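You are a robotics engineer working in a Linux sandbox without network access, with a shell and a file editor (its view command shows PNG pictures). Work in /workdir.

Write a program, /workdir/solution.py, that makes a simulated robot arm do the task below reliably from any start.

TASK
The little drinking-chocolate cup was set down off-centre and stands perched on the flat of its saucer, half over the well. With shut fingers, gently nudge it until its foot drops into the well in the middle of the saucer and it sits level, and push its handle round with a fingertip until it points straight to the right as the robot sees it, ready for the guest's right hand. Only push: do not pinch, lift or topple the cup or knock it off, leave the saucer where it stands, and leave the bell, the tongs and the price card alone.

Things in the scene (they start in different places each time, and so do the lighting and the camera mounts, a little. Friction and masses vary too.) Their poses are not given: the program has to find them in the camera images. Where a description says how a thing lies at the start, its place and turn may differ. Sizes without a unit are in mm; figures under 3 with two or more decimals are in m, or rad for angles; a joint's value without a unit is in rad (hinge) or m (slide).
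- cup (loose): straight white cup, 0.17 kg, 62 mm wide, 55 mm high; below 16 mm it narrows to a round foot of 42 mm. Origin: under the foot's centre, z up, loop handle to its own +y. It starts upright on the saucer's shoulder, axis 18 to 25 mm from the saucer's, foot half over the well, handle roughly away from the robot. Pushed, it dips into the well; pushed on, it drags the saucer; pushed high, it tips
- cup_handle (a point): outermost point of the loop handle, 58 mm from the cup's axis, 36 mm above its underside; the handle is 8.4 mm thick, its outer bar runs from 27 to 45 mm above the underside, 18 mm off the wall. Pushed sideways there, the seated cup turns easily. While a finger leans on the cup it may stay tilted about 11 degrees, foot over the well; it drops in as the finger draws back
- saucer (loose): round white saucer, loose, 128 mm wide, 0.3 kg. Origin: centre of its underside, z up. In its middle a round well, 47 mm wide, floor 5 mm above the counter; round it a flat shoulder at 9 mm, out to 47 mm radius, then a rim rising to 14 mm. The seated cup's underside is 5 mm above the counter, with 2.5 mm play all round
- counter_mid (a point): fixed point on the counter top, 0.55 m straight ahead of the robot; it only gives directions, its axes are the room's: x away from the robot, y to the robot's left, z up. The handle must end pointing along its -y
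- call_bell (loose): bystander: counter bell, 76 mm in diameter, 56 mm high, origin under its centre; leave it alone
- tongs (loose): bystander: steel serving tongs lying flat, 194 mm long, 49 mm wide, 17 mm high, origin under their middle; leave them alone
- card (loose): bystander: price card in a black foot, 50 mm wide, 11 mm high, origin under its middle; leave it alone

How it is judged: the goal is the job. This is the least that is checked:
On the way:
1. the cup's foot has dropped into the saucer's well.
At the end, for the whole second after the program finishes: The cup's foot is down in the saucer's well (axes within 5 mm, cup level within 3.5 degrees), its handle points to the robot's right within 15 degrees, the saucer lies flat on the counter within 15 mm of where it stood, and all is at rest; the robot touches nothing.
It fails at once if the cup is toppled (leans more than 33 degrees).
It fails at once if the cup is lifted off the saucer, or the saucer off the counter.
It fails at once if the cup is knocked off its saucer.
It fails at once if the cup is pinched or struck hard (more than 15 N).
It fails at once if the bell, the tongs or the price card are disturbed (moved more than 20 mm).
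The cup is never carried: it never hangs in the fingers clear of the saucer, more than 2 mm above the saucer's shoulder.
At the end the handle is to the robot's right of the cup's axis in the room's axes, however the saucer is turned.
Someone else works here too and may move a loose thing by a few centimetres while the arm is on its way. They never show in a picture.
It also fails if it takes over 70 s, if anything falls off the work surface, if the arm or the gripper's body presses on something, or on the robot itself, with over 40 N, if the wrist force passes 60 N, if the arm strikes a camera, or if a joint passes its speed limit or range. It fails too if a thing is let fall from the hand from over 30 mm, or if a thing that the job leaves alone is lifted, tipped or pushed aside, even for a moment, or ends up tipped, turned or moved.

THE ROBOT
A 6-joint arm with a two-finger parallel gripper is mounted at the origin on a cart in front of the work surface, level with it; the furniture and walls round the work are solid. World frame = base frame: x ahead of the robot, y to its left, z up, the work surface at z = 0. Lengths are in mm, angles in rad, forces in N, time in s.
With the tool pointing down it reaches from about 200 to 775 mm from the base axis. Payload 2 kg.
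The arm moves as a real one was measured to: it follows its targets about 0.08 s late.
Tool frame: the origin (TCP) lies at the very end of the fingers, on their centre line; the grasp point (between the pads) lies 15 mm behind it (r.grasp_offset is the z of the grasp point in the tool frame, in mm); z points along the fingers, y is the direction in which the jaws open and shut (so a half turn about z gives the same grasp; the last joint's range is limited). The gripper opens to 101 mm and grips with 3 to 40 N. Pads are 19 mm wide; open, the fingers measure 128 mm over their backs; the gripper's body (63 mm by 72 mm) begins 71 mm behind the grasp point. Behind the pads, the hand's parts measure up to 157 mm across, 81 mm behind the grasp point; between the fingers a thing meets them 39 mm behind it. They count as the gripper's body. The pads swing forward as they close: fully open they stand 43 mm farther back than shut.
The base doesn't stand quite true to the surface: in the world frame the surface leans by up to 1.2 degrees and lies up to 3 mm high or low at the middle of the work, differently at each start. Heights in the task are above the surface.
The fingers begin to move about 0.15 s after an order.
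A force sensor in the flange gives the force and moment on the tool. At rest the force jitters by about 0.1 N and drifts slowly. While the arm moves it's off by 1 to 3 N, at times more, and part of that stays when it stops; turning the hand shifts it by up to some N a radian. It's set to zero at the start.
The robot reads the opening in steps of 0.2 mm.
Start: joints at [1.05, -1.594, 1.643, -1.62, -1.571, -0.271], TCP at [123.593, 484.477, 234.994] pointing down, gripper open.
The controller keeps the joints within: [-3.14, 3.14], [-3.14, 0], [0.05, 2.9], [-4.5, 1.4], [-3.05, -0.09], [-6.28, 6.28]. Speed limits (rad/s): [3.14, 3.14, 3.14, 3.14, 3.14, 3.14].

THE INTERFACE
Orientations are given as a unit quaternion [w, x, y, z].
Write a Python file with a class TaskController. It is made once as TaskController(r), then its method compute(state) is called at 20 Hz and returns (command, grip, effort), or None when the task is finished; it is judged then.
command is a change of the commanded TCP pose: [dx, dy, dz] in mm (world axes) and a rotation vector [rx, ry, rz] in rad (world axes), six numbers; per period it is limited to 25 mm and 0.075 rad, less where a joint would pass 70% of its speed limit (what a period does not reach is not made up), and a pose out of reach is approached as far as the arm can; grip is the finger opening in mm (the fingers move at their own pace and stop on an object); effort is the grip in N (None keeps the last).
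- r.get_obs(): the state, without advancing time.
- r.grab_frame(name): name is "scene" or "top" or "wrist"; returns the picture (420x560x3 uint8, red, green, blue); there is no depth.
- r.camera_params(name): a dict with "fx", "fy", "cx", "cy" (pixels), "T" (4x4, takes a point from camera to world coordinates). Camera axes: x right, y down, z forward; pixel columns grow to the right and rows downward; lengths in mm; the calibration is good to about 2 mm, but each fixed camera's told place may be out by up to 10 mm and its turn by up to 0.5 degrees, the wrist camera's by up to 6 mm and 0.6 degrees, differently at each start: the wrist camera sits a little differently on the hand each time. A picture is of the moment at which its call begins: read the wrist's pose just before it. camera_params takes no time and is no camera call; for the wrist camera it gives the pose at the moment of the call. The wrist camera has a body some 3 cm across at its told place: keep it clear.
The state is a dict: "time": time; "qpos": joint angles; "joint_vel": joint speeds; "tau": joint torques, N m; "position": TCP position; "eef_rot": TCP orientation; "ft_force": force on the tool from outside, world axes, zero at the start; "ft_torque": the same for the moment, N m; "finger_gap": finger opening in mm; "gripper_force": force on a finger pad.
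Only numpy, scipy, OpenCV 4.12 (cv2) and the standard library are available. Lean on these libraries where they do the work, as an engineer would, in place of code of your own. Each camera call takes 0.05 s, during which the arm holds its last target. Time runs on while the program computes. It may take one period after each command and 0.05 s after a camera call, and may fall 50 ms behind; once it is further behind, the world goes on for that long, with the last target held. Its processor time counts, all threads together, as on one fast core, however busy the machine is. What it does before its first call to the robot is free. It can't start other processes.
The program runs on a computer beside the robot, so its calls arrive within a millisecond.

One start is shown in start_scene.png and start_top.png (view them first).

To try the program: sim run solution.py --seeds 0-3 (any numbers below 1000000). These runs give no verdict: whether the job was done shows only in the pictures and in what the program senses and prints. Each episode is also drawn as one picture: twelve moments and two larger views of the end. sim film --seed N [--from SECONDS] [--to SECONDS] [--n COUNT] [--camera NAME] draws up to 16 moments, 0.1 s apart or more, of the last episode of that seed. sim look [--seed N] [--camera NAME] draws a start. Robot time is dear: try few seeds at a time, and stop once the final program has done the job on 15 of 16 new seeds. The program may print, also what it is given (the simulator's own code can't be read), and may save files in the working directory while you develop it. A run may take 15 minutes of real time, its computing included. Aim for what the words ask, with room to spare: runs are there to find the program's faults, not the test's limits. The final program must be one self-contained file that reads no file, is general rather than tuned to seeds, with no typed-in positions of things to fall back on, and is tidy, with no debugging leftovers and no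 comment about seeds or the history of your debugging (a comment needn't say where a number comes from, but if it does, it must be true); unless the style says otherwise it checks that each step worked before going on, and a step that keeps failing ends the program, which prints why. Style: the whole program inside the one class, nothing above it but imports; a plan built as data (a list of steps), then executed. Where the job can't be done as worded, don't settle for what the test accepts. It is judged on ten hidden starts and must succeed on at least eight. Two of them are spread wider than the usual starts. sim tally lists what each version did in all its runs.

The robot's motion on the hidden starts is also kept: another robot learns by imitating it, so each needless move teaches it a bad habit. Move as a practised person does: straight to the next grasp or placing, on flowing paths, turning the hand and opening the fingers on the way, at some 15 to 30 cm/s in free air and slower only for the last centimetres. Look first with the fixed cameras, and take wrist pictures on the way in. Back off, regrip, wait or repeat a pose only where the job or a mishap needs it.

View /workdir/start_scene.png

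View /workdir/start_top.png

```bash
cd /workdir; ls -la; sim --help; nproc; python3 -V
```

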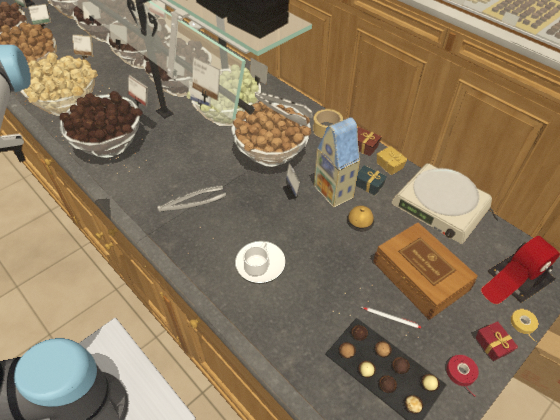

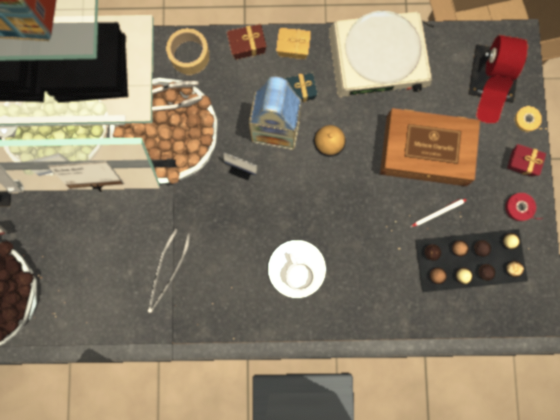

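```text
total 676
drwxr-xr-x  3 agent agent   4096 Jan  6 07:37 .
drwxr-xr-x 23 root  root    4096 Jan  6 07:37 ..
drwxr-xr-x  2 agent agent   4096 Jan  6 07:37 pics
-rw-r--r--  1 agent agent 413267 Jan  1  1970 start_scene.png
-rw-r--r--  1 agent agent 266225 Jan  1  1970 start_top.png
usage: sim [-h] {run,look,film,tally} ...

positional arguments:
  {run,look,film,tally}

options:
  -h, --help            show this help message and exit
4
Python 3.13.15
```

```bash
cd /workdir; for c in run look film tally; do sim $c --help; done; for s in 0 1 2 3 4 5; do sim look --seed $s --camera top; done; sim look --seed 0 --camera wrist; ls pics
```

```text
usage: sim run [-h] [--seeds SEEDS] [--film] program

positional arguments:
  program

options:
  -h, --help     show this help message and exit
  --seeds SEEDS
  --film
usage: sim look [-h] [--seed SEED] [--camera CAMERA]

options:
  -h, --help       show this help message and exit
  --seed SEED
  --camera CAMERA
usage: sim film [-h] [--seed SEED] [--from START] [--to STOP] [--n N]
                [--camera CAMERA]

options:
  -h, --help       show this help message and exit
  --seed SEED
  --from START
  --to STOP
  --n N
  --camera CAMERA
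usage: sim tally [-h] [program]

positional arguments:
  program

options:
  -h, --help  show this help message and exit
picture: /workdir/pics/look_1.png
picture: /workdir/pics/look_2.png
picture: /workdir/pics/look_3.png
picture: /workdir/pics/look_4.png
picture: /workdir/pics/look_5.png
picture: /workdir/pics/look_6.png
picture: /workdir/pics/look_7.png
look_1.png
look_2.png
look_3.png
look_4.png
look_5.png
look_6.png
look_7.png
```

```bash
cd /workdir; python3 -c "
import cv2,numpy as np
I=[cv2.imread(f'pics/look_{i}.png') for i in range(1,8)]
print([i.shape for i in I])
cv2.imwrite('m.png',np.vstack([np.hstack(I[:3]),np.hstack(I[3:6])]))"
cat > probe.py <<'E'
import numpy as np, cv2, pickle
class TaskController:
    def __init__(s,r):
        s.r=r
        np.set_printoptions(precision=3,suppress=True)
        print(r.get_obs(), r.grasp_offset, [a for a in dir(r) if a[0]!='_'])
        for c in ('top','scene','wrist'): print(c,r.camera_params(c))
    def compute(s,st): return None
E
sim run probe.py --seeds 0
```

View /workdir/m.png

View /workdir/pics/look_7.png

```text
[(420, 560, 3), (420, 560, 3), (420, 560, 3), (420, 560, 3), (420, 560, 3), (420, 560, 3), (420, 560, 3)]
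seed 0: ran (1.3 s)
  peaks (forces smoothed over 0.04 s; joint_speed as a share of its limit): {'wrist_N': 0.02, 'joint_speed': 0.0}
  printed:
    {'time': 0.0, 'qpos': array([ 1.05 , -1.594,  1.643, -1.62 , -1.571, -0.271]), 'joint_vel': array([ 0.   , -0.   , -0.001,  0.   , -0.001, -0.   ]), 'tau': array([  0.02 , -21.913, -22.489,  -2.388,  -0.008,   0.002]), 'position': array([123.596, 484.459, 234.981]), 'eef_rot': array([ 0.   ,  0.79 ,  0.614, -0.   ]), 'ft_force': array([0., 0., 0.]), 'ft_torque': array([-0., -0.,  0.]), 'gripper_force': 0.0, 'finger_gap': 100.854} -15.0 ['PlanningError', 'camera_params', 'get_obs', 'grab_frame', 'grasp_offset']
    top {'fx': 589.5339265677907, 'fy': 589.5339265677907, 'cx': 280.75199496128454, 'cy': 207.72621629814228, 'T': array([[  -0.   ,   -0.989,    0.149,  444.253],
           [  -1.   ,    0.002,    0.009,   83.984],
           [  -0.009,   -0.149,   -0.989, 1362.994],
           [   0.   ,    0.   ,    0.   ,    1.   ]])}
    scene {'fx': 474.6983934735398, 'fy': 474.6983934735398, 'cx': 282.2776625868492, 'cy': 213.3260170650137, 'T': array([[   0.71 ,   -0.547,    0.443,   53.267],
           [  -0.704,   -0.52 ,    0.484, -541.043],
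           [  -0.034,   -0.655,   -0.755, 1009.611],
           [   0.   ,    0.   ,    0.   ,    1.   ]])}
    wrist {'fx': 378.5427529346317, 'fy': 378.5427529346317, 'cx': 276.50406984587374, 'cy': 204.65548765939783, 'T': array([[  0.969,  -0.23 ,  -0.09 , 124.293],
           [ -0.247,  -0.903,  -0.353, 567.584],
           [  0.   ,   0.364,  -0.931, 408.749],
           [  0.   ,   0.   ,   0.   ,   1.   ]])}
1 run
```

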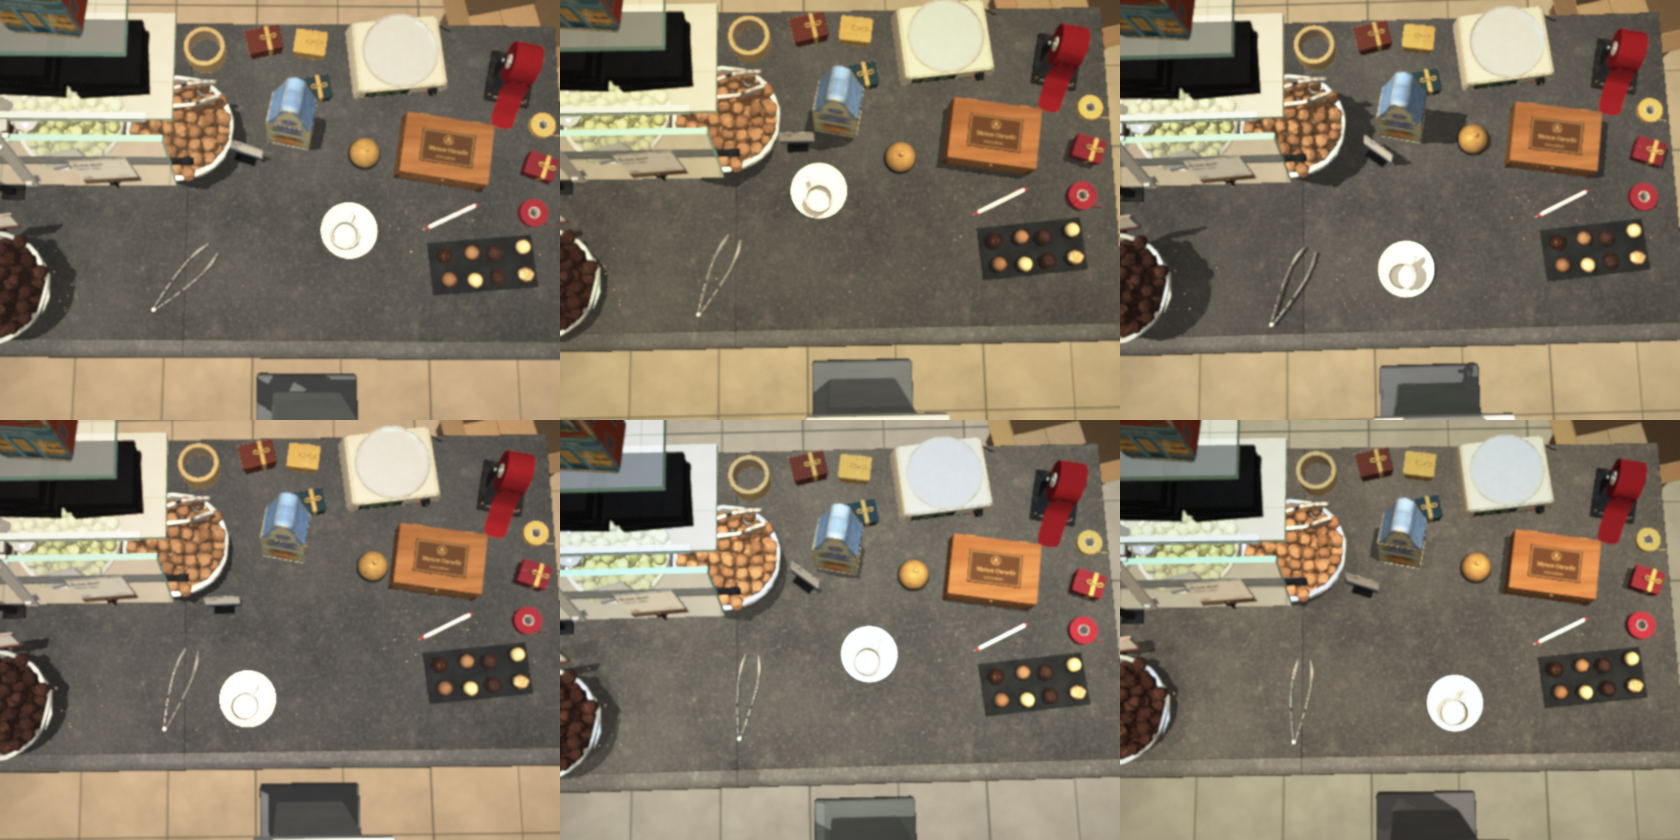

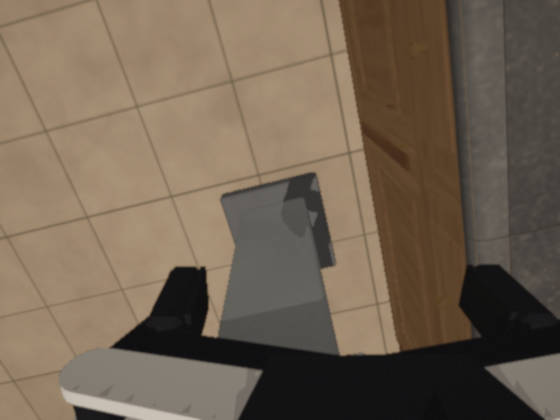

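```bash
cd /workdir; mkdir -p d; cat > probe.py <<'E'
import numpy as np, cv2, pickle, time
from scipy.spatial.transform import Rotation as R
class TaskController:
    def __init__(s,r):
        s.r=r; s.log=[]
        st=r.get_obs()
        s.p=st['position'].copy(); s.R=R.from_quat(st['eef_rot'],scalar_first=True)
        for c in ('top','scene','wrist'): s.snap(c)
        im,cp=s.log[0]['im'],s.log[0]['cp']
        m=(im.min(2)>150).astype(np.uint8); best=None
        for c in cv2.findContours(m,cv2.RETR_EXTERNAL,cv2.CHAIN_APPROX_NONE)[0]:
            (u,v),rad=cv2.minEnclosingCircle(c)
            if 24<rad<34 and cv2.contourArea(c)>.8*np.pi*rad**2: best=(u,v)
        d=cp['T'][:3,:3]@[(best[0]-cp['cx'])/cp['fx'],(best[1]-cp['cy'])/cp['fy'],1]
        c=cp['T'][:3,3]+d*(14-cp['T'][2,3])/d[2]; print(c); c[2]=0
        s.g=s.run(c)
    def snap(s,c):
        st=s.r.get_obs(); cp=s.r.camera_params(c); s.log.append(dict(cam=c,st=st,cp=cp,im=s.r.grab_frame(c)))
    def go(s,p,h,v=250):
        Rg=R.from_euler('z',h,degrees=True)*R.from_euler('x',np.pi)
        d=p-s.p; w=(Rg*s.R.inv()).as_rotvec()
        n=int(max(np.linalg.norm(d)/v*20*1.5,np.linalg.norm(w)/.045,6))
        u=np.linspace(0,1,n+1); u=np.diff(3*u*u-2*u**3)
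        for k in u: yield np.r_[d*k,w*k],0,10
        s.p=p; s.R=Rg
        for k in range(5): yield np.zeros(6),0,10
    def run(s,c):
        for o,h in (((-100,100,170),20),((-90,0,120),0),((-85,0,80),0),((0,-60,90),90),((50,20,90),90)):
            yield from s.go(c+o,h); s.snap('wrist'); s.snap('scene')
        pickle.dump(s.log,open(f'd/p_{int(c[0])}_{int(c[1])}.pk','wb'))
    def compute(s,st): return next(s.g,None)
E
sim run probe.py --seeds 0-2; ls d pics
python3 -c "
import pickle,glob,cv2,numpy as np
rows=[]
for f in sorted(glob.glob('d/p_*')):
    L=[l['im'] for l in pickle.load(open(f,'rb')) if l['cam']=='wrist']
    rows.append(np.hstack(L[1:5]))
cv2.imwrite('m.png',np.vstack(rows)[...,::-1])"
```

View /workdir/m.png

```text
seed 0: ran (9.85 s)
  peaks (forces smoothed over 0.04 s; joint_speed as a share of its limit): {'wrist_N': 1.54, 'joint_speed': 0.45}
  printed:
    [595.62750891 -59.52160003  14.        ]
seed 1: ran (9.35 s)
  peaks (forces smoothed over 0.04 s; joint_speed as a share of its limit): {'wrist_N': 1.51, 'joint_speed': 0.46}
  printed:
    [649.1944085  135.51008576  14.        ]
seed 2: ran (8.85 s)
  peaks (forces smoothed over 0.04 s; joint_speed as a share of its limit): {'wrist_N': 1.5, 'joint_speed': 0.46}
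  printed:
    [490.04809462  78.20891572  14.        ]
seed 0 drawn, picture: /workdir/pics/film_4_0.png
seed 1 drawn, picture: /workdir/pics/film_4_1.png
seed 2 drawn, picture: /workdir/pics/film_4_2.png
3 run
d:
p_490_78.pk
p_595_-59.pk
p_649_135.pk

pics:
film_4_0.png
film_4_1.png
film_4_2.png
look_1.png
look_2.png
look_3.png
look_4.png
look_5.png
look_6.png
look_7.png
```

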